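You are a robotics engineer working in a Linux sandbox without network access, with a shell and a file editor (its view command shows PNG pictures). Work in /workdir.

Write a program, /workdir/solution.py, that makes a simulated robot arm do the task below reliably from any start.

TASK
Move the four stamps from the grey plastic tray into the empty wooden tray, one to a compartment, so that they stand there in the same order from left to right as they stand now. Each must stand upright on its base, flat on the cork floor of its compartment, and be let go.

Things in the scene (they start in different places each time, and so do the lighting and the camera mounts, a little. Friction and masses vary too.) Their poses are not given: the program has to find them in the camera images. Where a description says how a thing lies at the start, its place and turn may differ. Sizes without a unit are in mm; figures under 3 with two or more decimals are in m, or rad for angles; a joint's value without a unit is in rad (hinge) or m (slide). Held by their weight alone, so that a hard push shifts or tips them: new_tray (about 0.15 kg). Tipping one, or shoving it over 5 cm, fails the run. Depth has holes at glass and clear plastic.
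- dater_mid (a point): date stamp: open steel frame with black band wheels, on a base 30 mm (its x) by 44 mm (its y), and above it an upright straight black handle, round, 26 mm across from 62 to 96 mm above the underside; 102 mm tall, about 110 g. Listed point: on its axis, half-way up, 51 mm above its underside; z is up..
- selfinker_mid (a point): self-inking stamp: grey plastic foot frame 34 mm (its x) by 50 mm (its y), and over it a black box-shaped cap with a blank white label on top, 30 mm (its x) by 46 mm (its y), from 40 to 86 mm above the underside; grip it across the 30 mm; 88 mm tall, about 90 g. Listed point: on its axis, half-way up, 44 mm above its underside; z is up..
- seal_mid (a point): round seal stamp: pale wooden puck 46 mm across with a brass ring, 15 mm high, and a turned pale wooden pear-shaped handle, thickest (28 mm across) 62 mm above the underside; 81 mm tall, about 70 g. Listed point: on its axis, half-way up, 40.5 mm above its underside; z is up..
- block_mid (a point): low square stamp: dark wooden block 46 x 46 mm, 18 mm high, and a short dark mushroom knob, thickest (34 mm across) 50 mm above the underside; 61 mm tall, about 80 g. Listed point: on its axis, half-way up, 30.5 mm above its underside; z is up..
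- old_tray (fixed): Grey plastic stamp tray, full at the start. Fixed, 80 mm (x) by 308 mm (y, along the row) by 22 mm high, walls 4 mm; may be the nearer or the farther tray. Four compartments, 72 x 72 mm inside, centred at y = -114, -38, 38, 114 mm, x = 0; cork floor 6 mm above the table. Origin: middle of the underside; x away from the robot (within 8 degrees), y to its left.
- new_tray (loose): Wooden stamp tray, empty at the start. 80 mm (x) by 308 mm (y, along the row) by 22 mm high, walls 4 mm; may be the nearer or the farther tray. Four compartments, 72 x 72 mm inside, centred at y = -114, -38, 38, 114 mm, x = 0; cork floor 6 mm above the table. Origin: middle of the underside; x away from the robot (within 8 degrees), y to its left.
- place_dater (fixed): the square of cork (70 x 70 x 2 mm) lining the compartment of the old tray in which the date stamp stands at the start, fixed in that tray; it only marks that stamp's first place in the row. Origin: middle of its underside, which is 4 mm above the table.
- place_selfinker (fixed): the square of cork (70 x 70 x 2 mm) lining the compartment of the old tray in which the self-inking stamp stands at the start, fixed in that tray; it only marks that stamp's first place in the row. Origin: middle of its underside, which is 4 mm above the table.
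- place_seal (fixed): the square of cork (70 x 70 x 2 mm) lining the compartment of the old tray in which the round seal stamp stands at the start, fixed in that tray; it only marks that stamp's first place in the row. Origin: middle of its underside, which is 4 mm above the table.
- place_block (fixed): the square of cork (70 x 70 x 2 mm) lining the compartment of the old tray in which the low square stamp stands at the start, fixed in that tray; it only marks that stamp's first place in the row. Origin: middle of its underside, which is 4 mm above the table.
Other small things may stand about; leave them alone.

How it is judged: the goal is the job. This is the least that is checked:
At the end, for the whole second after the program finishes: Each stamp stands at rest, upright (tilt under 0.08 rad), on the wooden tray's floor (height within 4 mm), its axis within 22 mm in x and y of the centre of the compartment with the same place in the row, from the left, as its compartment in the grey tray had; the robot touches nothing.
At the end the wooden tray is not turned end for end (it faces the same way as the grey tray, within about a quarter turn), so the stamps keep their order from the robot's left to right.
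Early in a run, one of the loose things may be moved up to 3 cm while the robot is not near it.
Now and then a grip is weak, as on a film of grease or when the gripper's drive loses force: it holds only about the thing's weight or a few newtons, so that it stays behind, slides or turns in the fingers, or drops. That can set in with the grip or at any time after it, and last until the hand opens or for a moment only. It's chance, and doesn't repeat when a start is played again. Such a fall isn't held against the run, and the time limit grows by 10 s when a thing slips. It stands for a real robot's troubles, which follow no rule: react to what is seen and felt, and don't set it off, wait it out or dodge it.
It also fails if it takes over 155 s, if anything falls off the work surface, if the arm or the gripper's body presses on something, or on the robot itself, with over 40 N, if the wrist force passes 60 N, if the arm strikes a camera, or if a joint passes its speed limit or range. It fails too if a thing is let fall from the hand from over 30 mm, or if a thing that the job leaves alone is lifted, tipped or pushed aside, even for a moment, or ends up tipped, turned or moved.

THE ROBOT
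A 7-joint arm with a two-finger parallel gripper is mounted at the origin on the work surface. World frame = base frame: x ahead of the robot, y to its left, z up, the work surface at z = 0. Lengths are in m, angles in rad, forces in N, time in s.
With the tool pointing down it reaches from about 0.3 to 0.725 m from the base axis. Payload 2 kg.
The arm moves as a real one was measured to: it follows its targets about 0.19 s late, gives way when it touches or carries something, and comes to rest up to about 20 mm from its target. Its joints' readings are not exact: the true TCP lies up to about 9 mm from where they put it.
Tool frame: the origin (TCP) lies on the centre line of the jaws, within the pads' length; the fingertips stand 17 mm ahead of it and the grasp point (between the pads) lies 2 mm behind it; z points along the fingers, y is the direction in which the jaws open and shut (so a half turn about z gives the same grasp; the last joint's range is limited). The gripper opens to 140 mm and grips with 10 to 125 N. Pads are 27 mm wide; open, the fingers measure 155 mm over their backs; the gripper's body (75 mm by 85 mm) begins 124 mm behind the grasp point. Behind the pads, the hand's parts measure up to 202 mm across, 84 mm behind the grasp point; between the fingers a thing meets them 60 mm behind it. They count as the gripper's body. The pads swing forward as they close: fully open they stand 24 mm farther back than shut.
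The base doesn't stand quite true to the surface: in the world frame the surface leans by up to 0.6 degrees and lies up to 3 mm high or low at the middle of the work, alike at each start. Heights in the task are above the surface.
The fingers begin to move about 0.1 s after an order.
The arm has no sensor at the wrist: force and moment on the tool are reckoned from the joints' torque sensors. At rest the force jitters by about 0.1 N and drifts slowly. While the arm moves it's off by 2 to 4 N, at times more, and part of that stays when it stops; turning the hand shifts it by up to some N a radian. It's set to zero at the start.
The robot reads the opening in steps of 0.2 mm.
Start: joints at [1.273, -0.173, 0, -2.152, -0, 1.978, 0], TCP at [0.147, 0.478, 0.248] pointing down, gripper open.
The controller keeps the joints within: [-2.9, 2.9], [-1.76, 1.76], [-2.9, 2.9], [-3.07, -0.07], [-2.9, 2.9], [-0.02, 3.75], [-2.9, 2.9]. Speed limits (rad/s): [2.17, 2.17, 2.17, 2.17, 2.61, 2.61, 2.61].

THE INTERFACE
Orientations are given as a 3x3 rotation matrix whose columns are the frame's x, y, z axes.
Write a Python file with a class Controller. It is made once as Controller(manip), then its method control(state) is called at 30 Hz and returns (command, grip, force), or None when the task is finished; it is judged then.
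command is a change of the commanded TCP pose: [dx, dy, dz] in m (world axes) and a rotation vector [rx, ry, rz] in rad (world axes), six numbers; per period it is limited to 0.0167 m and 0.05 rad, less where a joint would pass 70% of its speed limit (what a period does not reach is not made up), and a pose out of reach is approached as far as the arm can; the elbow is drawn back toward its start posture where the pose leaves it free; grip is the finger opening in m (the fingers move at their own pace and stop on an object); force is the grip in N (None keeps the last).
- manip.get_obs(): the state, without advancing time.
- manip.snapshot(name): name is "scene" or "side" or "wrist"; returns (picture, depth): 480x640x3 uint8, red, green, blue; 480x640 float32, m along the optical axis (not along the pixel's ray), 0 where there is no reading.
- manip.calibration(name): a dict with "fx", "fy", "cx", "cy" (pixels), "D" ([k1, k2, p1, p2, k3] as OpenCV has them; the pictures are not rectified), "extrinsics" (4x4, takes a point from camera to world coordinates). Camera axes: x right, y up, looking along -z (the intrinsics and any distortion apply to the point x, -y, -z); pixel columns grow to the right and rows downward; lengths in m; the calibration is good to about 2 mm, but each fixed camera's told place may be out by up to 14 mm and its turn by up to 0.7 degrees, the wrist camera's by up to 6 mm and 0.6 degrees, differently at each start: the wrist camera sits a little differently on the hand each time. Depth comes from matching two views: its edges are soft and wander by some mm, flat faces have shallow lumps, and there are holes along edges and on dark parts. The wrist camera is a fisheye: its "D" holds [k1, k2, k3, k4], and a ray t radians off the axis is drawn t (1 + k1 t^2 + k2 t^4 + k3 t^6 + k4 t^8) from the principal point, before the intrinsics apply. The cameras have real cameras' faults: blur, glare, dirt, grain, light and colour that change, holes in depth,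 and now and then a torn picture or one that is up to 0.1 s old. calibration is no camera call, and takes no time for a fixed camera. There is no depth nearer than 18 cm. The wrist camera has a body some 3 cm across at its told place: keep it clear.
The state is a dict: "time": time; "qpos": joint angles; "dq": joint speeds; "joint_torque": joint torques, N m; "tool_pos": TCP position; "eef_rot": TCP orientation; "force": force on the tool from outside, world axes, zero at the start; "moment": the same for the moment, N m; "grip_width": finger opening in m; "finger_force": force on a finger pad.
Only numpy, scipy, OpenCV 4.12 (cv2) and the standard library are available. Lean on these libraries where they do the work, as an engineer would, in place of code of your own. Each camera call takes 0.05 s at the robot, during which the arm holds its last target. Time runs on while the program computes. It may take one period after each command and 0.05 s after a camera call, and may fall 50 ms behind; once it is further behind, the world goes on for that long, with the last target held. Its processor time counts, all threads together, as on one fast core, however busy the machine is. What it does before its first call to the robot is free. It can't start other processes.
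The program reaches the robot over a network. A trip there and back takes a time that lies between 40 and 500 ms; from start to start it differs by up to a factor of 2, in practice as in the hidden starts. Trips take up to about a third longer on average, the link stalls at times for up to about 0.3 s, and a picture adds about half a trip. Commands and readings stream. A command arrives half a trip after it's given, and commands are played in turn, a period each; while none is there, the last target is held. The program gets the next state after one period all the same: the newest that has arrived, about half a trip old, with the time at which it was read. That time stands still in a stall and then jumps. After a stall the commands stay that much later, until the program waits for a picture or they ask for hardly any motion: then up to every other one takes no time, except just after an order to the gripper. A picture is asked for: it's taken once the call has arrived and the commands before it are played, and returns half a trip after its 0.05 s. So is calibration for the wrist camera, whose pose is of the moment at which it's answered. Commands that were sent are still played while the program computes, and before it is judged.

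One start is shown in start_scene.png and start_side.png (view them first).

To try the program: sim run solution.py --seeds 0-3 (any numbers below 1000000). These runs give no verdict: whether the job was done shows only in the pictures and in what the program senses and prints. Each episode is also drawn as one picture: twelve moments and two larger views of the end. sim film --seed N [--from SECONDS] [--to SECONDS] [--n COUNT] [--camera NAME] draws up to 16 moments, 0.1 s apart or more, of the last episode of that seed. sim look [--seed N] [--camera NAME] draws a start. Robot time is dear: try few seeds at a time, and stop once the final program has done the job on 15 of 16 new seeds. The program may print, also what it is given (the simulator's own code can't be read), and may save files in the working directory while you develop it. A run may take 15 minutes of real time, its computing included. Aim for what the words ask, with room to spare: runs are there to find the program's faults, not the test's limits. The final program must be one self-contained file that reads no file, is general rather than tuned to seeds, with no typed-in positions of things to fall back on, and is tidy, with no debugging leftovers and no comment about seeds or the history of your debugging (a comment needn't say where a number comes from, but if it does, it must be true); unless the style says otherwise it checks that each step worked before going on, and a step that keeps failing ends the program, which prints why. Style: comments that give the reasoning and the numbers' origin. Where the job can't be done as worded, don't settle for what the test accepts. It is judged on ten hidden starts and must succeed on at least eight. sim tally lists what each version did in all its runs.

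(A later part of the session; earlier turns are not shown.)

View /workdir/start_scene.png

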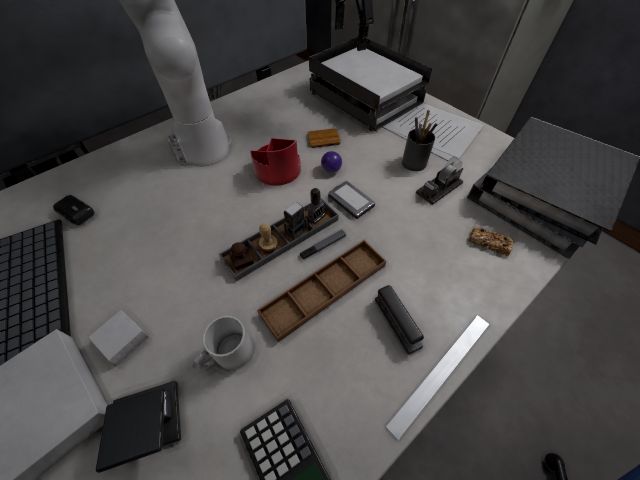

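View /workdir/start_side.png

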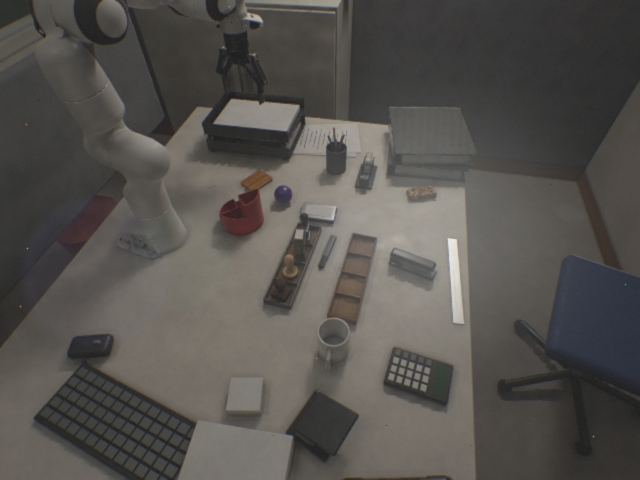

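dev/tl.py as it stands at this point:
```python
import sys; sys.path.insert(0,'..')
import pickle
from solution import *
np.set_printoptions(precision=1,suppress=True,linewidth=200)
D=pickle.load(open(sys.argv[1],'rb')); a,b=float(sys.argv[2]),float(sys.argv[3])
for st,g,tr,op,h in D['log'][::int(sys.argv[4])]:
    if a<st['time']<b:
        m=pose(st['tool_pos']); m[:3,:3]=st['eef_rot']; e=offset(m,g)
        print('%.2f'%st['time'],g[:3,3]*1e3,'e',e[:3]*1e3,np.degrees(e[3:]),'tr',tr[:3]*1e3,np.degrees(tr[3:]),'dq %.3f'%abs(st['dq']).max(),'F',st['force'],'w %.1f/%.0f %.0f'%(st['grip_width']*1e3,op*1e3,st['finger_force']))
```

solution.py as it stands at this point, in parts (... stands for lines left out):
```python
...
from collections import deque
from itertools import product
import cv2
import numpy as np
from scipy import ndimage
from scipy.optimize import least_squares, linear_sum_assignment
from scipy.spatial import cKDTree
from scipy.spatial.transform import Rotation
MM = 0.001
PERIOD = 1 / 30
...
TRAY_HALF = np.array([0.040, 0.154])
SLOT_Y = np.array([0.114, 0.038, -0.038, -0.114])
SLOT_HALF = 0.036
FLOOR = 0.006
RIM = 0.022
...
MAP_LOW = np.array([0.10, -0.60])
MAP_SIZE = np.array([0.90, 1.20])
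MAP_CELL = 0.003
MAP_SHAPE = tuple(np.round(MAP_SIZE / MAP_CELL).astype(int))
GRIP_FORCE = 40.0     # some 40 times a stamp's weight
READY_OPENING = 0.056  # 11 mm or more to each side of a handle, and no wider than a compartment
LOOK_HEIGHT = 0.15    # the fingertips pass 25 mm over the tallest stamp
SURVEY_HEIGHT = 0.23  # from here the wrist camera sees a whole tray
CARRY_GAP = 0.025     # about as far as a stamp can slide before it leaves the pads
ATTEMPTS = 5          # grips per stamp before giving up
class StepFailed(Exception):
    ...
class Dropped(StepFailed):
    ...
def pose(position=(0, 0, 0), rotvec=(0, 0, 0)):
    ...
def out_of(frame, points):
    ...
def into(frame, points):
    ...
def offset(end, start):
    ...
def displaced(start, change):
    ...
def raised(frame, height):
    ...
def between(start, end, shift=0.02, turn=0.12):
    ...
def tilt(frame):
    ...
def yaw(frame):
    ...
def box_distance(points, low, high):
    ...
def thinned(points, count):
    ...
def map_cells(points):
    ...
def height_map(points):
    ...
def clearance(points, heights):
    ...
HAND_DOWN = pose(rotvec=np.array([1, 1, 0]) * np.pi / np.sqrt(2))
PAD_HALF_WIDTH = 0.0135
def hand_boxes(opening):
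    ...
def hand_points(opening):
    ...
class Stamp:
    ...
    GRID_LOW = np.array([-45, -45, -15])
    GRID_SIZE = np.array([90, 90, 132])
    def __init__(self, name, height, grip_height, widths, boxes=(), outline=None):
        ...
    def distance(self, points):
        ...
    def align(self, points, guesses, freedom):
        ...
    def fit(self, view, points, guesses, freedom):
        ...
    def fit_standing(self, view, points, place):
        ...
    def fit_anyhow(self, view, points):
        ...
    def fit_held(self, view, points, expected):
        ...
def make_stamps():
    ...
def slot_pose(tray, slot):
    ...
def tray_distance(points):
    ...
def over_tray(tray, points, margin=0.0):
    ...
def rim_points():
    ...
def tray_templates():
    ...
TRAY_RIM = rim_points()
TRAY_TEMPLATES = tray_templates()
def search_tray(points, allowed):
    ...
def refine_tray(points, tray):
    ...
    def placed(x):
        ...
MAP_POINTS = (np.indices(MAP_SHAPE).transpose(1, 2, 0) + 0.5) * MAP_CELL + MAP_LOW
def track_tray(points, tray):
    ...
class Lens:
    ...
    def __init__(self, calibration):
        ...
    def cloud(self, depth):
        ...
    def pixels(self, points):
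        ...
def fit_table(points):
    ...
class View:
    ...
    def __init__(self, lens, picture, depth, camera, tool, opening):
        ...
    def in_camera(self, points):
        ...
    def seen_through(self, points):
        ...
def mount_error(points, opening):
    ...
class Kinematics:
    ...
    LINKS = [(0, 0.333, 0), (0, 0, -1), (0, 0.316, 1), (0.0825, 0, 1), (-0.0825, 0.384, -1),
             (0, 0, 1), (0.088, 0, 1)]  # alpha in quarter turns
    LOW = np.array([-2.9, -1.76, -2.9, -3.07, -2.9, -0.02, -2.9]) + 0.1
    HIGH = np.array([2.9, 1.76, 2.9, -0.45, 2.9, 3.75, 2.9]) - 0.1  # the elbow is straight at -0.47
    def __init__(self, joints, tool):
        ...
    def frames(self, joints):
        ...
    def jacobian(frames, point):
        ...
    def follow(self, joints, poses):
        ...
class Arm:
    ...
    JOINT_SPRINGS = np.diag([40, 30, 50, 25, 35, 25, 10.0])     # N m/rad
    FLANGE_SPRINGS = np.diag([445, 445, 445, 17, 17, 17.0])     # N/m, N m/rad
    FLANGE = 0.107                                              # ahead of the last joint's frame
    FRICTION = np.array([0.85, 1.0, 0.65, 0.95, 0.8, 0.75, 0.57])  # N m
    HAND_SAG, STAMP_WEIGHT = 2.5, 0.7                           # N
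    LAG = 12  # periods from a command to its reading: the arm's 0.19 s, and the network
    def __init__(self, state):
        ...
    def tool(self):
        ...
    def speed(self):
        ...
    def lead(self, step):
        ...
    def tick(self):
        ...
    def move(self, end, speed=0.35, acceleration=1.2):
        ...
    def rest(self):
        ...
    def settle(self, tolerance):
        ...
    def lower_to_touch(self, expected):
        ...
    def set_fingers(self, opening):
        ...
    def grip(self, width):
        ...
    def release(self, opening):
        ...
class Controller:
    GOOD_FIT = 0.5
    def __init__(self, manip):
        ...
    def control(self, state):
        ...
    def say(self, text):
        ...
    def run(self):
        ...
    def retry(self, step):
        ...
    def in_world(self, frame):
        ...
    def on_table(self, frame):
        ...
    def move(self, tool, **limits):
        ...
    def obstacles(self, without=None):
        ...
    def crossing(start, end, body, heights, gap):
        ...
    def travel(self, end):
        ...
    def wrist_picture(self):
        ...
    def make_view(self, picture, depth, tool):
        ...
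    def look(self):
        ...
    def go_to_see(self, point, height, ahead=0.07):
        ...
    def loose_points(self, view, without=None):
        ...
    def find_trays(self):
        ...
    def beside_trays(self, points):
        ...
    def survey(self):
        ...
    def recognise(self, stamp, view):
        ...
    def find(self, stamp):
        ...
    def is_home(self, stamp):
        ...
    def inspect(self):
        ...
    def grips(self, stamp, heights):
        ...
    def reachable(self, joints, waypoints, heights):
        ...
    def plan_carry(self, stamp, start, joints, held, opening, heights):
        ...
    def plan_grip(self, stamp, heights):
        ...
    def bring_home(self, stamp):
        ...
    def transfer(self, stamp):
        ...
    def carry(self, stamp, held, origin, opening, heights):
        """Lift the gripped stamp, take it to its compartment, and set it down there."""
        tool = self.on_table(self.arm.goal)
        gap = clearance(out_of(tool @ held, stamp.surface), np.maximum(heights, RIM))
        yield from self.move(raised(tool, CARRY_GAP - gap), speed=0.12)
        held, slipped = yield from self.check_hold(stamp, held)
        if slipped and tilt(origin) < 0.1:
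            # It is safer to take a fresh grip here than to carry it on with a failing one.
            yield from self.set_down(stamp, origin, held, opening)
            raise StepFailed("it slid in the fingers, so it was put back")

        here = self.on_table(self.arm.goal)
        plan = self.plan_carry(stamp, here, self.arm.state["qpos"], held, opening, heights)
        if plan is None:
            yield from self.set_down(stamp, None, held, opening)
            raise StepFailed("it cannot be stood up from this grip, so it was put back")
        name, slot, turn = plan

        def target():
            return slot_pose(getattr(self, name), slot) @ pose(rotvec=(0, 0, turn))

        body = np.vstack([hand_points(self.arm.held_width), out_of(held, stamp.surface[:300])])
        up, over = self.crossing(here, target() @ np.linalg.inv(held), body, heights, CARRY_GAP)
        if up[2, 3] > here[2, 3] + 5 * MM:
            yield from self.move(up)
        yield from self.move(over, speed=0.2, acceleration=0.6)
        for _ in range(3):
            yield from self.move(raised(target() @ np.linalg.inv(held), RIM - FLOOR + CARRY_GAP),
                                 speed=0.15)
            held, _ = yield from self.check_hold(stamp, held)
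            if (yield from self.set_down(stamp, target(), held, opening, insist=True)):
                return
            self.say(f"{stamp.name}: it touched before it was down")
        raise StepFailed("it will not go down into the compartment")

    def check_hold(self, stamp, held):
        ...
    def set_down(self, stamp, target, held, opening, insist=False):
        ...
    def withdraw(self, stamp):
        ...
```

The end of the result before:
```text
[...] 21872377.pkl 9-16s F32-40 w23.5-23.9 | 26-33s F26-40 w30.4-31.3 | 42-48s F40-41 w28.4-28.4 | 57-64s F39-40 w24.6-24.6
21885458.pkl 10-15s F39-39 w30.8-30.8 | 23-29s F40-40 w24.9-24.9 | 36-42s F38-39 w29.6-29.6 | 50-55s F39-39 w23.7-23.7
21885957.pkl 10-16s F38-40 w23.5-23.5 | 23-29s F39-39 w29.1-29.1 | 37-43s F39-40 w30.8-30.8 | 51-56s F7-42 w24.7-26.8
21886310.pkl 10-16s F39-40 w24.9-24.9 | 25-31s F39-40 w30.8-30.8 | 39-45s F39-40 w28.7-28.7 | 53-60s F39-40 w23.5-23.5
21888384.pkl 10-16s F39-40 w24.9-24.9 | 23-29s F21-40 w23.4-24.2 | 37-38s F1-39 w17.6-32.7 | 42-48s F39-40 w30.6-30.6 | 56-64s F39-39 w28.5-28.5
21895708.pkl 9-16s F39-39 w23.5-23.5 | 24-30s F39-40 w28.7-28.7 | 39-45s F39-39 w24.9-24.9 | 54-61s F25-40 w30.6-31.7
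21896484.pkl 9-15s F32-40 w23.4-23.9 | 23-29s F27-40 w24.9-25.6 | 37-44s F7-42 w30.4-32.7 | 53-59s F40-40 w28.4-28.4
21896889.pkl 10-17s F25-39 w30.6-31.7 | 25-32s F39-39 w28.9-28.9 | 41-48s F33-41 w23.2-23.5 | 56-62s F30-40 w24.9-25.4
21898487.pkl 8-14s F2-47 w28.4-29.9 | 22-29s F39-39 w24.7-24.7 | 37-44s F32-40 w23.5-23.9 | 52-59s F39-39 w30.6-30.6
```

```bash
cd /workdir; cat > dev/drop.py <<'E'
exec(open('/workdir/dev/wrap.py').read())
Logged=Controller
_pg=Logged.plan_grip
class Controller(Logged):
    def __init__(s,m):
        super().__init__(m); s.cur=None; s.open=0; s.done=set(); s.rng=None
    def plan_grip(s,stamp,h):
        t=time.process_time(); r=_pg(s,stamp,h)
        if stamp.attempts>1: s.say('   grip lean %.0f pitch %.0f yaw %.0f w %.0f/%.0f z %.0f (%.1fs)'%(180-np.degrees(tilt(r[0])),180-np.degrees(tilt(np.linalg.inv(stamp.pose)@r[0])),np.degrees(np.arctan2(r[0][1,1],r[0][0,1])),r[1]*1e3,r[2]*1e3,r[0][2,3]*1e3,time.process_time()-t))
        return r
    def transfer(s,stamp):
        if s.rng is None: s.rng=np.random.default_rng(int(s.old_tray[0,3]*1e3))
        s.cur=(stamp,stamp.pose[:2,3].copy(),slot_pose(s.new_tray,stamp.slot)[:2,3],s.rng.uniform(.2,.95))
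        yield from super().transfer(stamp)
    def control(s,st):
        r=super().control(st)
        if r is None: return r
        if s.cur and s.arm.held_width and s.cur[0].name not in s.done and st['time']<95:
            stamp,a,b,fr=s.cur
            if np.linalg.norm(s.arm.goal[:2,3]-a)>fr*np.linalg.norm(b-a): s.done.add(stamp.name); s.open=9; s.w=s.arm.held_width+.008; s.say('   TEST DROP at %.2f'%fr)
        if s.open: s.open-=1; r=(r[0],s.w,r[2])
        return r
E
python3 - <<'E'
s=open('/workdir/solution.py').read()
s=s.replace('''        if slipped and tilt(origin) < 0.1:''','''        weak = self.arm.state["finger_force"] < GRIP_FORCE / 4
        if (slipped or weak) and tilt(origin) < 0.1:''').replace('"it slid in the fingers, so it was put back"','"the grip is failing, so it was put back"')
open('/workdir/solution.py','w').write(s)
E
sim run dev/drop.py --seeds 12-15
```

```text
seed 12: ran (19.65 s, 2.4 s of it while the program computed)
  peaks (forces smoothed over 0.04 s; joint_speed as a share of its limit): {'wrist_N': 2.3, 'joint_speed': 0.34}
  printed:
      4.4 s  from the left: seal, block stamp, date stamp, self-inking stamp
     11.2 s     TEST DROP at 0.31
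     11.9 s  self-inking stamp: it slipped out of the fingers
     13.8 s     #4 fit_anyhow self-inking stamp 0.77 [ 566. -191.   16.] tilt 1.58 yaw 116
     13.8 s  self-inking stamp: there is no way to grip it and stand it up
     15.1 s     #5 fit_anyhow self-inking stamp 0.77 [ 565. -193.   17.] tilt 1.59 yaw 122
     15.1 s  self-inking stamp: there is no way to grip it and stand it up
     16.1 s     #6 fit_anyhow self-inking stamp 0.78 [ 565. -193.   16.] tilt 1.58 yaw 139
     16.1 s  self-inking stamp: there is no way to grip it and stand it up
     17.1 s     #7 fit_anyhow self-inking stamp 0.79 [ 565. -192.   17.] tilt 1.59 yaw -44
     17.1 s  self-inking stamp: there is no way to grip it and stand it up
     18.0 s     #8 fit_anyhow self-inking stamp 0.78 [ 565. -192.   17.] tilt 1.58 yaw 168
     18.0 s  giving up: the self-inking stamp is not in place after 5 attempts
    /workdir/dev/data/r21905634.pkl
seed 13: stopped at 129.11 s: the program stopped with an error, or used up its computing time (129.11 s, 6.38 s of it while the program computed)
  peaks (forces smoothed over 0.04 s; joint_speed as a share of its limit): {'wrist_N': 7.85, 'joint_speed': 0.42}
  printed:
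    Traceback (most recent call last):
      File "/workdir/dev/drop.py", line 16, in control
        r=super().control(st)
      File "<string>", line 41, in control
    OSError: [Errno 27] File too large
      4.0 s  from the left: block stamp, seal, self-inking stamp, date stamp
     11.1 s     TEST DROP at 0.62
     11.9 s  date stamp: it slipped out of the fingers
     13.8 s     #4 fit_anyhow date stamp 0.90 [551. -73.  -0.] tilt 0.02 yaw 157
     13.8 s     grip lean 1 pitch 0 yaw -23 w 26/52 z 82 (0.0s)
     25.1 s  date stamp: in place, -1, 2 mm off the middle
     31.9 s     TEST DROP at 0.25
     32.6 s  self-inking stamp: it slipped out of the fingers
     34.6 s     #10 fit_standing self-inking stamp 0.18 [518.  21.  10.] tilt 0.00 yaw -87
     34.6 s     #10 fit_anyhow self-inking stamp 0.73 [579.  20.  39.] tilt 1.63 yaw 23
     34.6 s     grip lean 18 pitch 75 yaw -94 w 46/72 z 35 (0.0s)
     41.4 s     settle 2.7s [-0.1  3.8 -0.9] [ 0.1 -0.5 -0. ] -> [-0.  1.  0.]
     43.9 s     #11 fit_held self-inking stamp 0.90 [581.  24.  71.] tilt 1.64 yaw 20 d=[ 2.5  4.3 -0.9] swing 0.10
     54.0 s  self-inking stamp: in place, -3, 4 mm off the middle
     61.0 s     TEST DROP at 0.29
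     62.9 s     #16 fit_held seal 0.72 [528.  80.  47.] tilt 0.50 yaw 98 d=[17.6 22.4 -4.2] swing 0.49
     63.5 s  seal: it slipped out of the fingers
     66.0 s     #17 fit_anyhow seal 0.91 [548. 113.   0.] tilt 0.01 yaw 83
     67.7 s     #18 fit_anyhow seal 0.89 [549. 113.   1.] tilt 0.00 yaw 18
     67.7 s     grip lean 0 pitch 0 yaw 18 w 28/54 z 61 (0.0s)
     71.5 s  seal: it slipped out of the fingers
     73.4 s     #19 fit_anyhow seal 0.89 [551. 114.   0.] tilt 0.01 yaw -17
     73.4 s     grip lean 0 pitch 0 yaw -17 w 28/54 z 60 (0.0s)
     80.0 s     #21 fit_held seal 0.73 [466.  50.  50.] tilt 0.02 yaw 6 d=[1.1 0.6 0.2] swing 0.02
     84.9 s  seal: in place, 0, 1 mm off the middle
     93.1 s     TEST DROP at 0.82
     93.9 s  block stamp: it slipped out of the fingers
     96.4 s     #25 fit_standing block stamp 0.29 [464. 137.   2.] tilt 0.00 yaw 44
     96.4 s     #25 fit_anyhow block stamp 0.92 [475. 130.  37.] tilt 1.66 yaw -114
     96.4 s     grip lean 21 pitch 75 yaw -104 w 34/60 z 43 (0.0s)
    108.2 s     #27 fit_held block stamp 0.94 [645. 120.  42.] tilt 0.08 yaw 83 d=[-2.3  0.8 -0.4] swing 0.08
    110.6 s     touch dz 5.8 lateral [ 5.3 -3.1]
    115.2 s     grip lean 1 pitch 0 yaw -5 w 34/60 z 54 (0.0s)
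    127.3 s  block stamp: in place, 2, -2 mm off the middle
    129.0 s  done: all four stamps stand in the wooden tray
    /workdir/dev/data/r21924114.pkl
seed 14: ran (78.73 s, 4.56 s of it while the program computed)
  peaks (forces smoothed over 0.04 s; joint_speed as a share of its limit): {'wrist_N': 9.43, 'joint_speed': 0.48}
  printed:
      4.3 s  from the left: block stamp, self-inking stamp, seal, date stamp
     11.6 s     TEST DROP at 0.54
     12.4 s  date stamp: it slipped out of the fingers
     14.2 s     #4 fit_anyhow date stamp 0.88 [ 578. -177.   22.] tilt 1.60 yaw 13
     16.4 s     #5 fit_anyhow date stamp 0.86 [ 578. -178.   22.] tilt 1.60 yaw 12
     16.4 s     grip lean 22 pitch 75 yaw -167 w 26/52 z 30 (0.2s)
     40.0 s     grip lean 1 pitch 0 yaw 8 w 26/52 z 88 (0.0s)
     51.8 s  date stamp: in place, -2, -0 mm off the middle
     59.8 s     TEST DROP at 0.71
     60.5 s  seal: it slipped out of the fingers
     62.5 s     grip lean 0 pitch 0 yaw -0 w 28/54 z 65 (0.0s)
     66.8 s     #15 fit_held seal 0.93 [540. -57.  52.] tilt 0.38 yaw -1 d=[21.3 -3.5  1.7] swing 0.38
     69.0 s     touch dz 17.0 lateral [0.7 0.2]
     69.5 s  seal: the grip is failing, so it was put back
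     72.0 s     #16 fit_anyhow seal 0.77 [542. -51.  25.] tilt 1.75 yaw -118
     73.8 s     #17 fit_anyhow seal 0.73 [542. -53.  25.] tilt 1.75 yaw 111
     73.8 s  seal: there is no way to grip it and stand it up
     74.9 s     #18 fit_anyhow seal 0.71 [542. -52.  25.] tilt 1.75 yaw 98
     74.9 s  seal: there is no way to grip it and stand it up
     75.9 s     #19 fit_anyhow seal 0.71 [542. -52.  25.] tilt 1.75 yaw -172
     75.9 s  seal: there is no way to grip it and stand it up
     77.0 s     #20 fit_anyhow seal 0.73 [542. -52.  25.] tilt 1.75 yaw -123
     77.0 s  giving up: the seal is not in place after 5 attempts
    /workdir/dev/data/r21915141.pkl
seed 15: ran (70.68 s, 5.59 s of it while the program computed)
  peaks (forces smoothed over 0.04 s; joint_speed as a share of its limit): {'wrist_N': 4.41, 'joint_speed': 0.45}
  printed:
      4.0 s  from the left: self-inking stamp, block stamp, date stamp, seal
     12.3 s     TEST DROP at 0.66
     13.0 s  seal: it slipped out of the fingers
     15.0 s     #4 fit_anyhow seal 0.90 [ 611. -130.    0.] tilt 0.02 yaw 171
     15.0 s     grip lean 1 pitch 0 yaw -9 w 28/54 z 60 (0.0s)
     25.9 s  seal: in place, -1, 1 mm off the middle
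     33.1 s     TEST DROP at 0.68
     33.8 s  date stamp: it slipped out of the fingers
     36.0 s     #10 fit_anyhow date stamp 0.75 [605. -13.  12.] tilt 1.13 yaw 176
     36.0 s     grip lean 15 pitch 50 yaw -94 w 26/52 z 48 (0.0s)
     53.3 s  date stamp: in place, -5, -1 mm off the middle
     60.8 s     TEST DROP at 0.54
     61.5 s  block stamp: it slipped out of the fingers
     63.8 s     #16 fit_standing block stamp 0.56 [647.  25.  19.] tilt 0.01 yaw -56
     63.8 s     #16 fit_anyhow block stamp 0.92 [598.  31.  20.] tilt 1.22 yaw 175
     63.8 s  block stamp: there is no way to grip it and stand it up
     65.3 s     #17 fit_standing block stamp 0.57 [647.  27.  18.] tilt 0.00 yaw 39
     65.3 s     #17 fit_anyhow block stamp 0.90 [598.  30.  20.] tilt 1.23 yaw -4
     65.3 s  block stamp: there is no way to grip it and stand it up
     66.6 s     #18 fit_standing block stamp 0.57 [647.  29.  19.] tilt 0.01 yaw 38
     66.6 s     #18 fit_anyhow block stamp 0.90 [599.  31.  20.] tilt 1.23 yaw -2
     66.6 s  block stamp: there is no way to grip it and stand it up
     67.8 s     #19 fit_standing block stamp 0.53 [646.  28.  20.] tilt 0.01 yaw 42
     67.8 s     #19 fit_anyhow block stamp 0.92 [599.  31.  20.] tilt 1.23 yaw -8
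     67.8 s  block stamp: there is no way to grip it and stand it up
     69.0 s     #20 fit_standing block stamp 0.55 [646.  28.  21.] tilt 0.01 yaw 40
     69.0 s     #20 fit_anyhow block stamp 0.92 [599.  31.  20.] tilt 1.23 yaw 176
     69.0 s  giving up: the block stamp is not in place after 5 attempts
    /workdir/dev/data/r21914285.pkl
seed 12 drawn, picture: /workdir/pics/film_23_12.png
seed 13 drawn, picture: /workdir/pics/film_23_13.png
seed 14 drawn, picture: /workdir/pics/film_23_14.png
seed 15 drawn, picture: /workdir/pics/film_23_15.png
4 run
```

View /workdir/pics/film_23_13.png

```bash
cd /workdir/dev; ls -la data | tail -8; cat > sh.py <<'E'
import sys; sys.path.insert(0,'..')
import pickle
from solution import *
S=make_stamps(); rows=[]
for a in sys.argv[1:]:
    f,k=a.split(':'); D=pickle.load(open('data/r%s.pkl'%f,'rb')); k=int(k); sh=D['shots'][k]; L=Lens(D['cal']['wrist'])
    t=pose(sh['st']['tool_pos']); t[:3,:3]=sh['st']['eef_rot']; v=View(L,sh['im'],sh['d'],t@sh['mount'],t,sh['st']['grip_width'])
    fit=[x for x in D['fits'] if x[2]==k][-1]; st=[s for s in S if s.name==fit[1]][0]; P=fit[5][0]
    r,c=L.pixels(v.in_camera(out_of(P,st.surface))); r0=int(np.clip(r.mean()-75,0,330)); c0=int(np.clip(c.mean()-75,0,490))
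    im=np.clip(sh['im'][...,::-1]*1.5,0,255).astype('u1'); z=lambda x:cv2.resize(x[r0:r0+150,c0:c0+150],None,fx=3,fy=3,interpolation=cv2.INTER_CUBIC)
    H=out_of(v.level,out_of(v.camera,L.rays*sh['d'][...,None]))[...,2]; hv=cv2.applyColorMap(np.clip(H/.08*255,0,255).astype('u1'),cv2.COLORMAP_TURBO); hv[sh['d']==0]=0
    o=z(im); o[np.clip((r-r0)*3+1,0,449),np.clip((c-c0)*3+1,0,449)]=(0,255,0)
    rows.append(np.hstack([z(im),o,z(hv)]))
cv2.imwrite('../pics/sh.png',np.vstack(rows))
E
python3 sh.py 21905634:5 21915141:17 21914285:17 21915141:5; python3 tl.py data/r21915141.pkl 62.5 70 6
```

View /workdir/pics/sh.png

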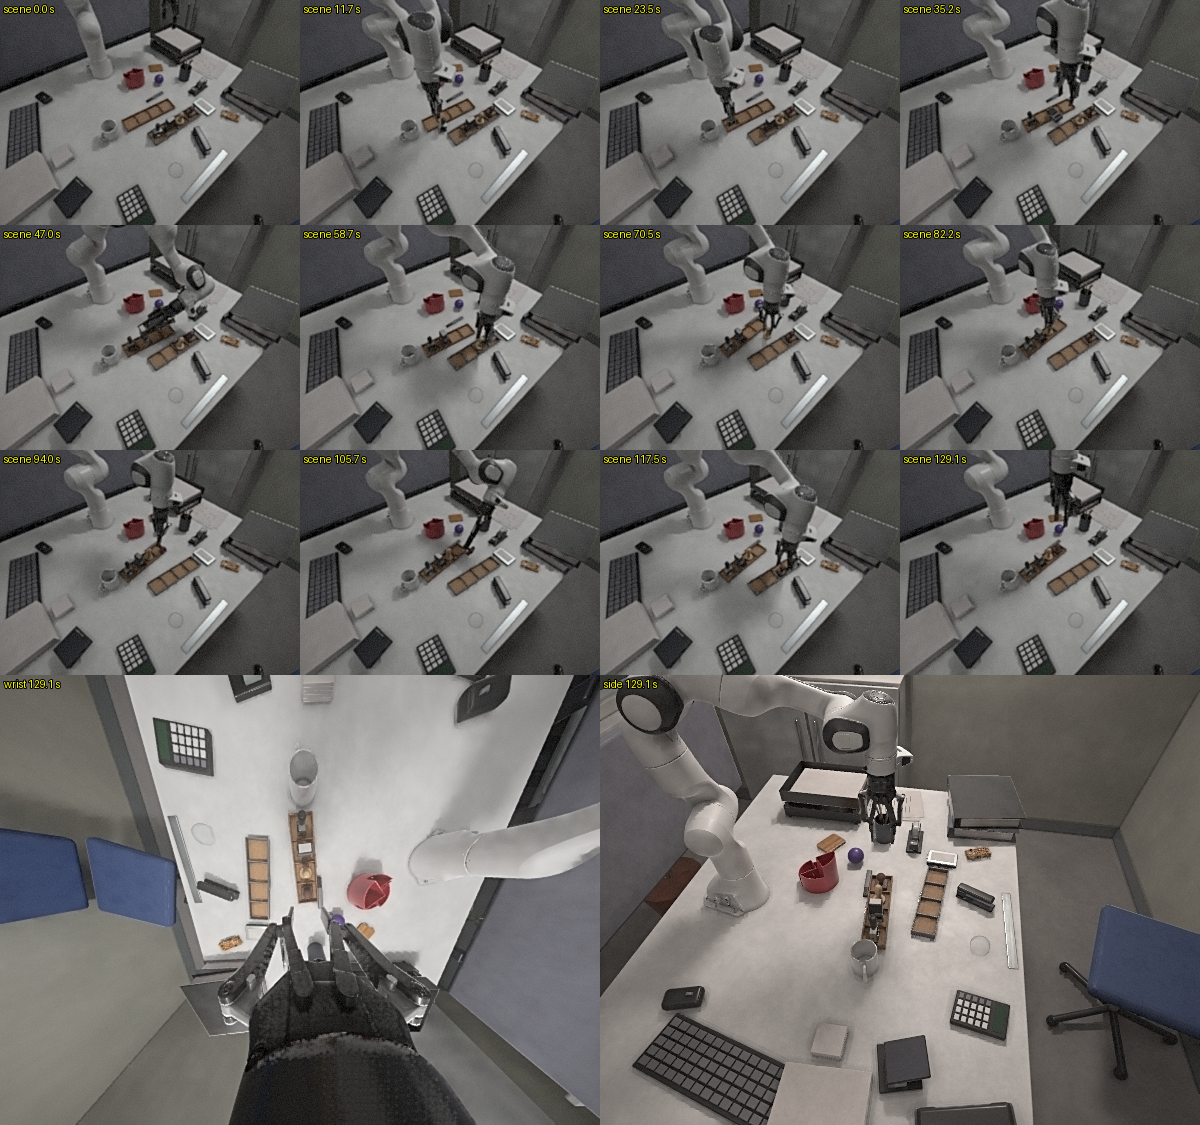

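```text
-rw-r--r-- 1 agent agent 43687616 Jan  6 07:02 r21895708.pkl
-rw-r--r-- 1 agent agent 43544191 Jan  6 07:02 r21896484.pkl
-rw-r--r-- 1 agent agent 43617921 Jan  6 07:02 r21896889.pkl
-rw-r--r-- 1 agent agent 43853718 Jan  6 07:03 r21898487.pkl
-rw-r--r-- 1 agent agent 21232417 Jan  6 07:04 r21905634.pkl
-rw-r--r-- 1 agent agent 48510085 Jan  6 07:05 r21914285.pkl
-rw-r--r-- 1 agent agent 48852474 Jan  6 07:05 r21915141.pkl
-rw-r--r-- 1 agent agent 67108864 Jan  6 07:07 r21924114.pkl
62.86 [499.4 -18.6 155.5] e [-9.1 23.2 -0.2] [ 0.3 -0.   0.2] tr [-0. -0.  0.] [-0. -0.  0.] dq 0.001 F [-0.7 -0.3  0.6] w 56.1/54 0
63.05 [512.9 -46.  155.8] e [-22.3  49.6  -0.4] [ 0.4 -0.1  0.2] tr [-0. -0.  0.] [-0. -0.  0.] dq 0.051 F [-0.9  0.7  0.3] w 54.0/54 0
63.27 [516.7 -53.8 154.4] e [-20.   42.5   2.5] [ 0.4 -0.3  0.2] tr [-0. -0.  0.] [-0. -0.  0.] dq 0.190 F [-1.   1.7 -1. ] w 54.0/54 0
63.47 [516.7 -53.8 135.7] e [-8.  16.1 22.2] [ 0.4 -0.4 -0. ] tr [-0. -0.  0.] [-0. -0.  0.] dq 0.240 F [-1.8  1.  -1.3] w 54.0/54 0
63.67 [516.7 -53.8 106.6] e [-1.   1.3 48.2] [ 0.4 -0.1 -0.4] tr [-0. -0.  0.] [-0. -0.  0.] dq 0.077 F [-1.7 -0.6 -0. ] w 54.0/54 0
63.88 [516.7 -53.8  81. ] e [ 1.6  0.9 60.7] [ 0.4 -0.3 -0.4] tr [-0. -0.  0.] [-0. -0.  0.] dq 0.283 F [-0.7  0.5  0.6] w 54.0/54 0
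64.08 [516.7 -53.8  72.3] e [ 1.4  0.7 42.1] [ 0.3 -0.3 -0.3] tr [-0. -0.  0.] [-0. -0.  0.] dq 0.377 F [-0.1  0.3  0.5] w 54.0/54 0
64.24 [516.7 -53.8  72.3] e [ 0.5  0.6 17. ] [ 0.3 -0.1 -0.1] tr [-0. -0.  0.] [-0. -0.  0.] dq 0.305 F [ 0.8 -0.8 -0.3] w 54.0/54 0
64.44 [516.7 -53.8  72.3] e [-0.   0.5 -1.4] [ 0.3  0.1 -0.1] tr [-0. -0.  0.] [-0. -0.  0.] dq 0.091 F [ 1.4 -0.7 -0.7] w 54.0/54 0
64.66 [516.7 -53.8  72.3] e [ 0.6  0.4 -3.2] [ 0.3  0.1 -0.1] tr [-0. -0.  0.] [-0. -0.  0.] dq 0.010 F [ 1.  -0.7  0.3] w 54.0/44 0
64.83 [516.7 -53.8  72.3] e [ 0.7  0.4 -3.2] [ 0.3  0.  -0.1] tr [-0. -0.  0.] [-0. -0.  0.] dq 0.001 F [ 1.  -0.6 -0.1] w 54.0/29 0
65.07 [516.7 -53.8  72.3] e [ 0.8  0.4 -3.2] [ 0.3  0.  -0.1] tr [-0. -0.  0.] [-0. -0.  0.] dq 0.000 F [ 0.9 -0.6 -0.1] w 39.3/0 0
65.28 [516.7 -53.8  72.3] e [ 1.5  0.4 -2.8] [ 0.3 -0.1 -0.1] tr [-0. -0.  0.] [-0. -0.  0.] dq 0.001 F [ 0.4 -0.5  1.7] w 29.4/0 37
65.46 [516.7 -53.8  87.5] e [  1.5   0.4 -17.9] [ 0.3 -0.1 -0.1] tr [-0. -0.  0.] [-0. -0.  0.] dq 0.001 F [ 0.4 -0.4  1.8] w 29.4/0 37
65.67 [516.7 -53.8 108.7] e [  1.6   0.4 -38.9] [ 0.3 -0.1 -0.1] tr [-0. -0.  0.] [-0. -0.  0.] dq 0.011 F [ 0.7 -1.  -1.1] w 29.4/0 37
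65.86 [516.7 -53.8 110.8] e [  1.    0.5 -32.6] [ 0.4  0.3 -0.1] tr [-0. -0.  0.] [-0. -0.  0.] dq 0.296 F [ 0.2 -0.2 -2.1] w 29.4/0 37
66.02 [516.7 -53.8 110.8] e [  2.8   0.6 -13.3] [ 0.4  0.2 -0. ] tr [-0. -0.  0.] [-0. -0.  0.] dq 0.272 F [ 0.1 -0.5 -1.1] w 29.4/0 37
66.24 [516.7 -53.8 110.8] e [3.3 0.7 2.8] [ 0.4 -0.1 -0. ] tr [-0. -0.  0.] [-0. -0.  0.] dq 0.036 F [-0.6 -1.4 -0.5] w 29.4/0 37
67.02 [516.8 -53.7 108.8] e [2.5 0.6 5. ] [ 0.1 -2.5 -0.2] tr [-0. -0.  0.] [-0. -0.  0.] dq 0.001 F [-0.1 -1.1 -0.9] w 29.4/0 37
67.22 [517.  -53.3 103. ] e [ 1.9  0.2 10.8] [-0.8 -9.4 -0.6] tr [-0. -0.  0.] [-0. -0.  0.] dq 0.042 F [ 0.2 -1.1 -0.9] w 29.4/0 37
67.40 [517.3 -52.9  96.6] e [-5.   0.6 15.6] [ -1.6 -15.   -1. ] tr [-0. -0.  0.] [-0. -0.  0.] dq 0.511 F [-0.7  0.5 -0.8] w 29.4/0 37
67.58 [517.4 -52.7  93. ] e [-8.6  0.8 17. ] [ -1.6 -14.2  -1. ] tr [-0. -0.  0.] [-0. -0.  0.] dq 0.645 F [1.1 0.5 0.2] w 29.4/0 37
67.81 [517.4 -52.6  93. ] e [-8.5  1.  11. ] [-0.8 -6.8 -0.5] tr [-0. -0.  0.] [-0. -0.  0.] dq 0.830 F [-0.1  0.1 -0.7] w 29.4/0 37
68.01 [517.4 -52.6  93. ] e [-4.2  0.6  2.2] [-0.1 -1.5 -0.2] tr [-0. -0.  0.] [-0. -0.  0.] dq 0.501 F [-0.2 -0.1 -1.6] w 29.4/0 37
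68.22 [517.4 -52.6  91.6] e [-0.1  0.2 -2.9] [ 0.   0.  -0.1] tr [-0. -0.  0.] [-0. -0.  0.] dq 0.096 F [-1.5 -0.1 -1. ] w 29.4/0 37
68.42 [517.4 -52.6  83.6] e [0.6 0.1 7.3] [ 0.   0.2 -0.1] tr [-0. -0.  0.] [-0. -0.  0.] dq 0.028 F [-1.6  0.3 -0.8] w 29.4/0 37
68.62 [517.4 -52.6  76.6] e [ 0.8  0.1 14.7] [ 0.   0.2 -0.1] tr [-0. -0.  0.] [-0. -0.  0.] dq 0.008 F [-0.8 -0.1 -0.9] w 29.4/0 37
68.80 [517.4 -52.6  72.8] e [ 0.8  0.2 15.2] [ 0.   0.1 -0.1] tr [-0. -0.  0.] [-0. -0.  0.] dq 0.003 F [-0.6 -0.2  5. ] w 29.4/0 37
69.01 [517.4 -52.6  85. ] e [0.8 0.2 3. ] [ 0.   0.1 -0.1] tr [-0. -0.  0.] [-0. -0.  0.] dq 0.001 F [-0.  -0.5  7.5] w 29.4/34 38
69.22 [517.4 -52.6  85. ] e [0.8 0.2 2.9] [ 0.   0.1 -0.1] tr [-0. -0.  0.] [-0. -0.  0.] dq 0.002 F [-0.1 -0.5  9.8] w 29.4/49 38
69.40 [517.4 -52.6  85. ] e [0.8 0.2 2.3] [ 0.   0.  -0.1] tr [-0. -0.  0.] [-0. -0.  0.] dq 0.035 F [ 0.2 -0.7  0.7] w 37.5/54 0
69.62 [517.4 -52.6  93.9] e [ 0.1  0.3 -8.8] [ 0.   0.1 -0.1] tr [-0. -0.  0.] [-0. -0.  0.] dq 0.011 F [ 0.6 -0.5  0.2] w 53.5/54 0
69.81 [517.4 -52.6 126.4] e [  0.2   0.3 -41.5] [ 0.   0.1 -0.1] tr [-0. -0.  0.] [-0. -0.  0.] dq 0.001 F [ 0.4 -0.5  0.8] w 54.0/54 0
```

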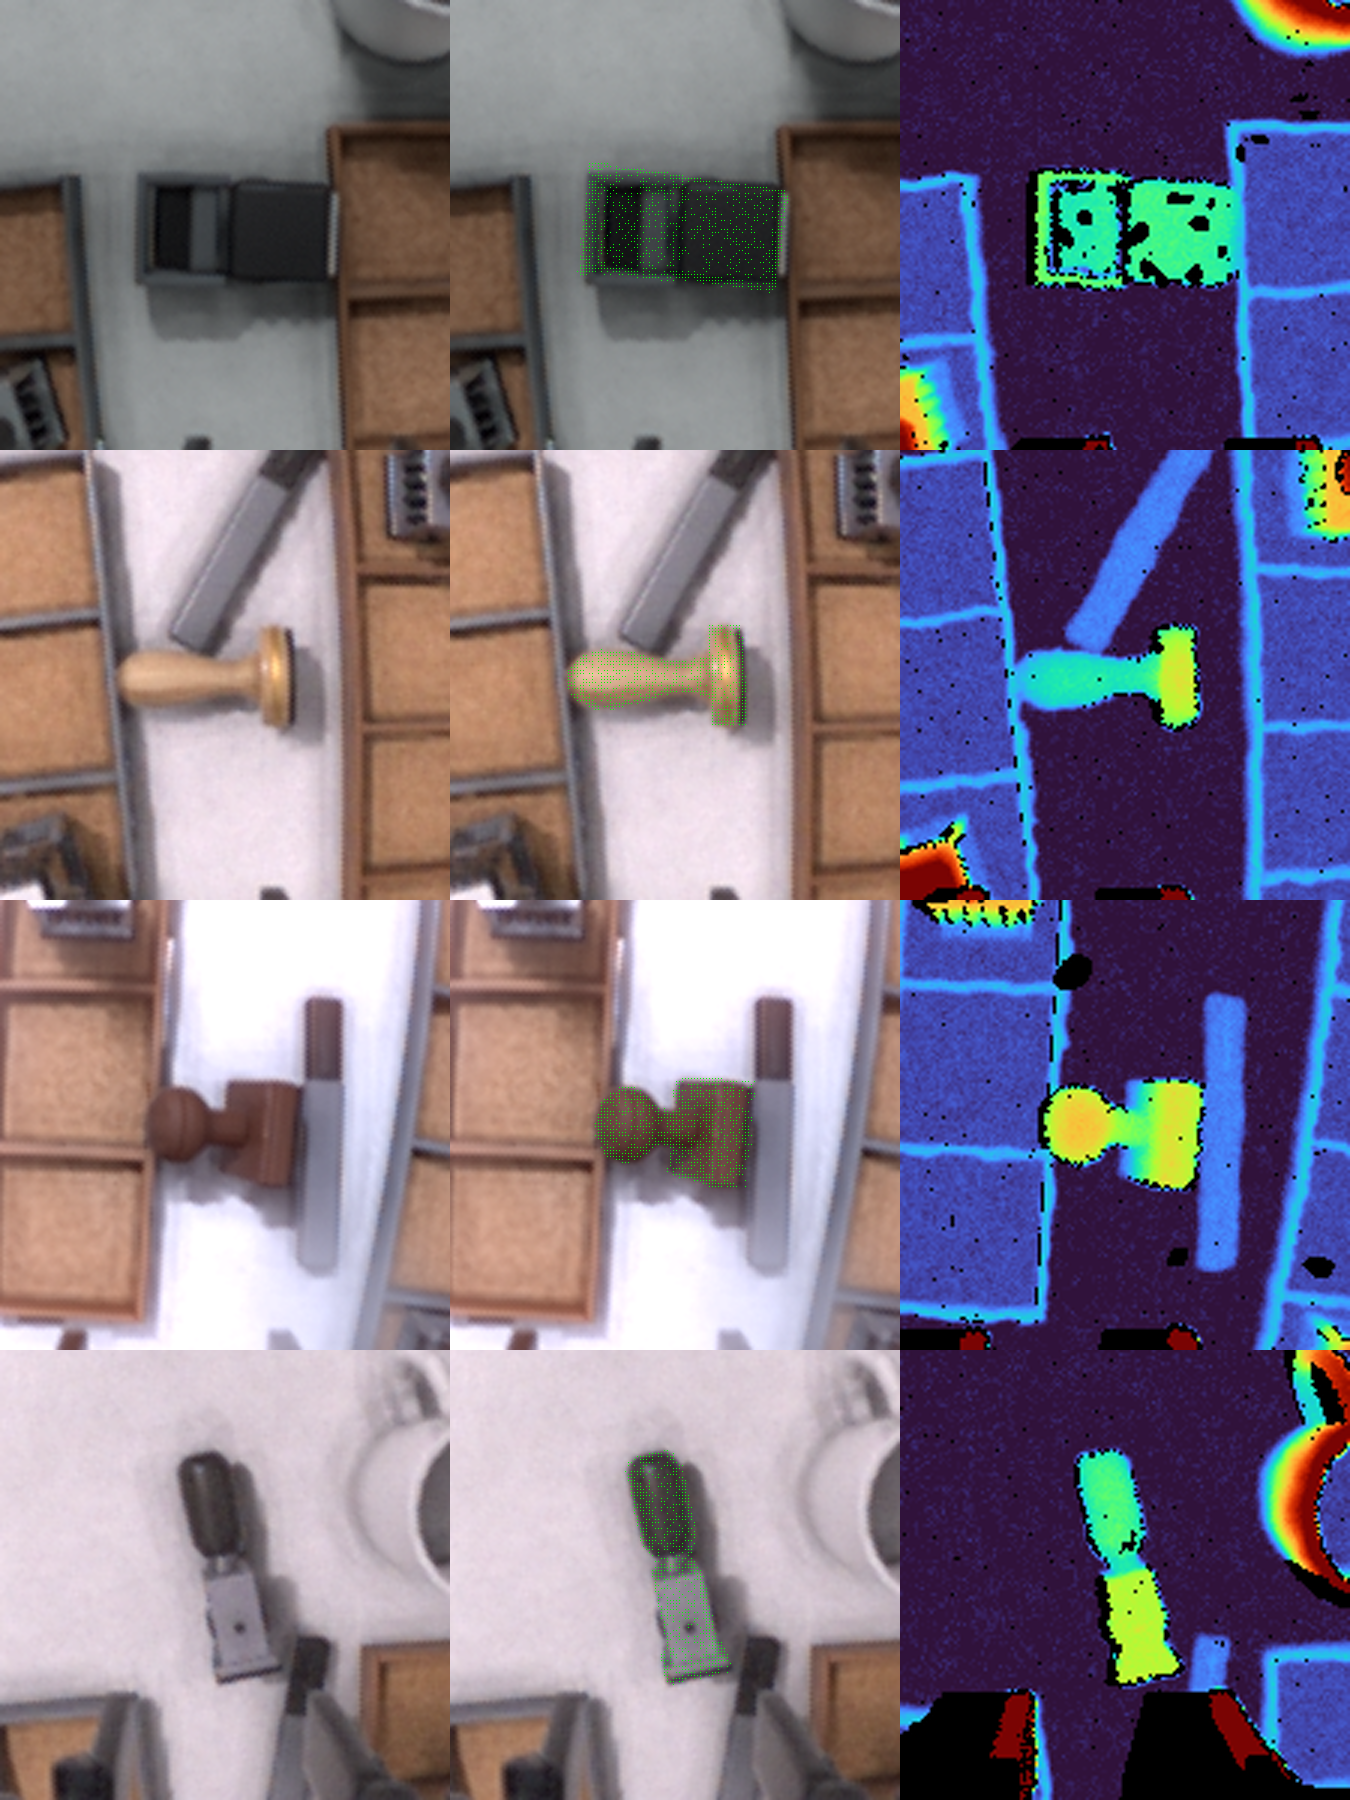

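```bash
cd /workdir/dev; rm data/r21924114.pkl; cat > off.py <<'E'
import sys,time; sys.path.insert(0,'..')
import pickle
from solution import *
np.set_printoptions(precision=2,suppress=True,linewidth=200)
C=Controller(None)
def load(f,k):
    D=pickle.load(open('data/r%s.pkl'%f,'rb')); sh=D['shots'][k]
    C.arm=Arm(D['log'][0][0]); C.arm.state=sh['st']; C.arm.goal=C.arm.tool; C.arm.opening=.056
    C.lens=Lens(D['cal']['wrist']); C.mount=sh['mount']; C.old_tray,C.new_tray=sh['old'],sh['new']; C.clutter=D['clutter']
    for s,p,p0 in zip(C.stamps,sh['poses'],D['shots'][2]['poses']):
        s.pose=p; s.slot=int(np.argmin(abs(into(D['shots'][2]['old'],p0[:3,3])[1]-SLOT_Y)))
    v=C.make_view(sh['im'],sh['d'],C.arm.tool)
    fit=[x for x in D['fits'] if x[2]==k][-1]; st=[s for s in C.stamps if s.name==fit[1]][0]
    return D,v,st
def desc(st,t): return 'lean %.0f pitch %.0f yaw %.0f z %.0f'%(180-np.degrees(tilt(t)),180-np.degrees(tilt(np.linalg.inv(st.pose)@t)),np.degrees(np.arctan2(t[1,1],t[0,1])),t[2,3]*1e3)
if __name__=='__main__':
  for a in sys.argv[1:]:
    f,k=a.split(':'); D,v,st=load(f,int(k)); print(C.recognise(st,v),st.name,st.pose[:3,3],st.pose[:3,2]); H=C.obstacles(st); here=C.on_table(C.arm.goal)
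    for _,(t,w,o) in zip(range(12),C.grips(st,H)):
        j=C.reachable(C.arm.state['qpos'],[here,raised(t,here[2,3]-t[2,3]),t],H)
        print('  ',desc(st,t),round(o,3),j,j is not None and C.plan_carry(st,t,j,np.linalg.inv(t)@st.pose,o,H))
E
python3 off.py 21905634:5 21915141:17 21914285:17 21915141:5
```

```text
True self-inking stamp [ 0.56 -0.19  0.02] [-0.99  0.13 -0.01]
True seal [ 0.54 -0.05  0.03] [ 0.98  0.06 -0.18]
True block stamp [0.6  0.03 0.02] [ 0.94 -0.06  0.34]
   lean 8 pitch 62 yaw 86 z 43 0.06 None False
   lean 8 pitch 62 yaw -94 z 43 0.06 [ 0.35  0.63 -0.38 -1.59  0.26  2.02 -0.05] None
   lean 5 pitch 75 yaw 86 z 41 0.06 None False
   lean 5 pitch 75 yaw -94 z 41 0.06 [ 0.45  0.45 -0.42 -1.95  0.25  2.43 -0.05] None
   lean 35 pitch 35 yaw 86 z 40 0.048 None False
   lean 35 pitch 35 yaw -94 z 40 0.048 None False
   lean 20 pitch 50 yaw 86 z 45 0.048 None False
   lean 20 pitch 50 yaw -94 z 45 0.048 [ 0.22  0.88 -0.3  -1.13  0.24  1.62 -0.01] None
   lean 50 pitch 20 yaw 86 z 36 0.048 None False
   lean 50 pitch 20 yaw -94 z 36 0.048 None False
   lean 8 pitch 62 yaw 86 z 43 0.048 None False
   lean 8 pitch 62 yaw -94 z 43 0.048 [ 0.35  0.63 -0.38 -1.59  0.26  2.02 -0.05] None
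True date stamp [ 0.58 -0.18  0.02] [ 0.21 -0.98 -0.03]
   lean 42 pitch 50 yaw 12 z 24 0.052 None False
   lean 42 pitch 50 yaw -168 z 24 0.052 None False
   lean 30 pitch 62 yaw 12 z 26 0.052 None False
   lean 57 pitch 35 yaw -168 z 23 0.052 None False
   lean 30 pitch 62 yaw -168 z 26 0.052 [-0.37  0.93 -0.36 -1.15  0.62  1.59  0.56] None
   lean 17 pitch 75 yaw 12 z 29 0.052 None False
   lean 17 pitch 75 yaw -168 z 29 0.052 [-0.11  0.75 -0.52 -1.49  0.59  1.88  0.55] None
   lean 22 pitch 75 yaw 13 z 30 0.052 [-0.39  0.95 -0.11 -1.01  0.16  1.57 -2.25] None
   lean 22 pitch 75 yaw -167 z 30 0.052 [-0.21  1.   -0.42 -1.    0.4   1.54  0.79] ('old_tray', 3, np.float64(3.141592653589793))
   lean 42 pitch 50 yaw 12 z 24 0.04 None False
   lean 42 pitch 50 yaw -168 z 24 0.04 None False
   lean 30 pitch 62 yaw 12 z 24 0.04 None False
```

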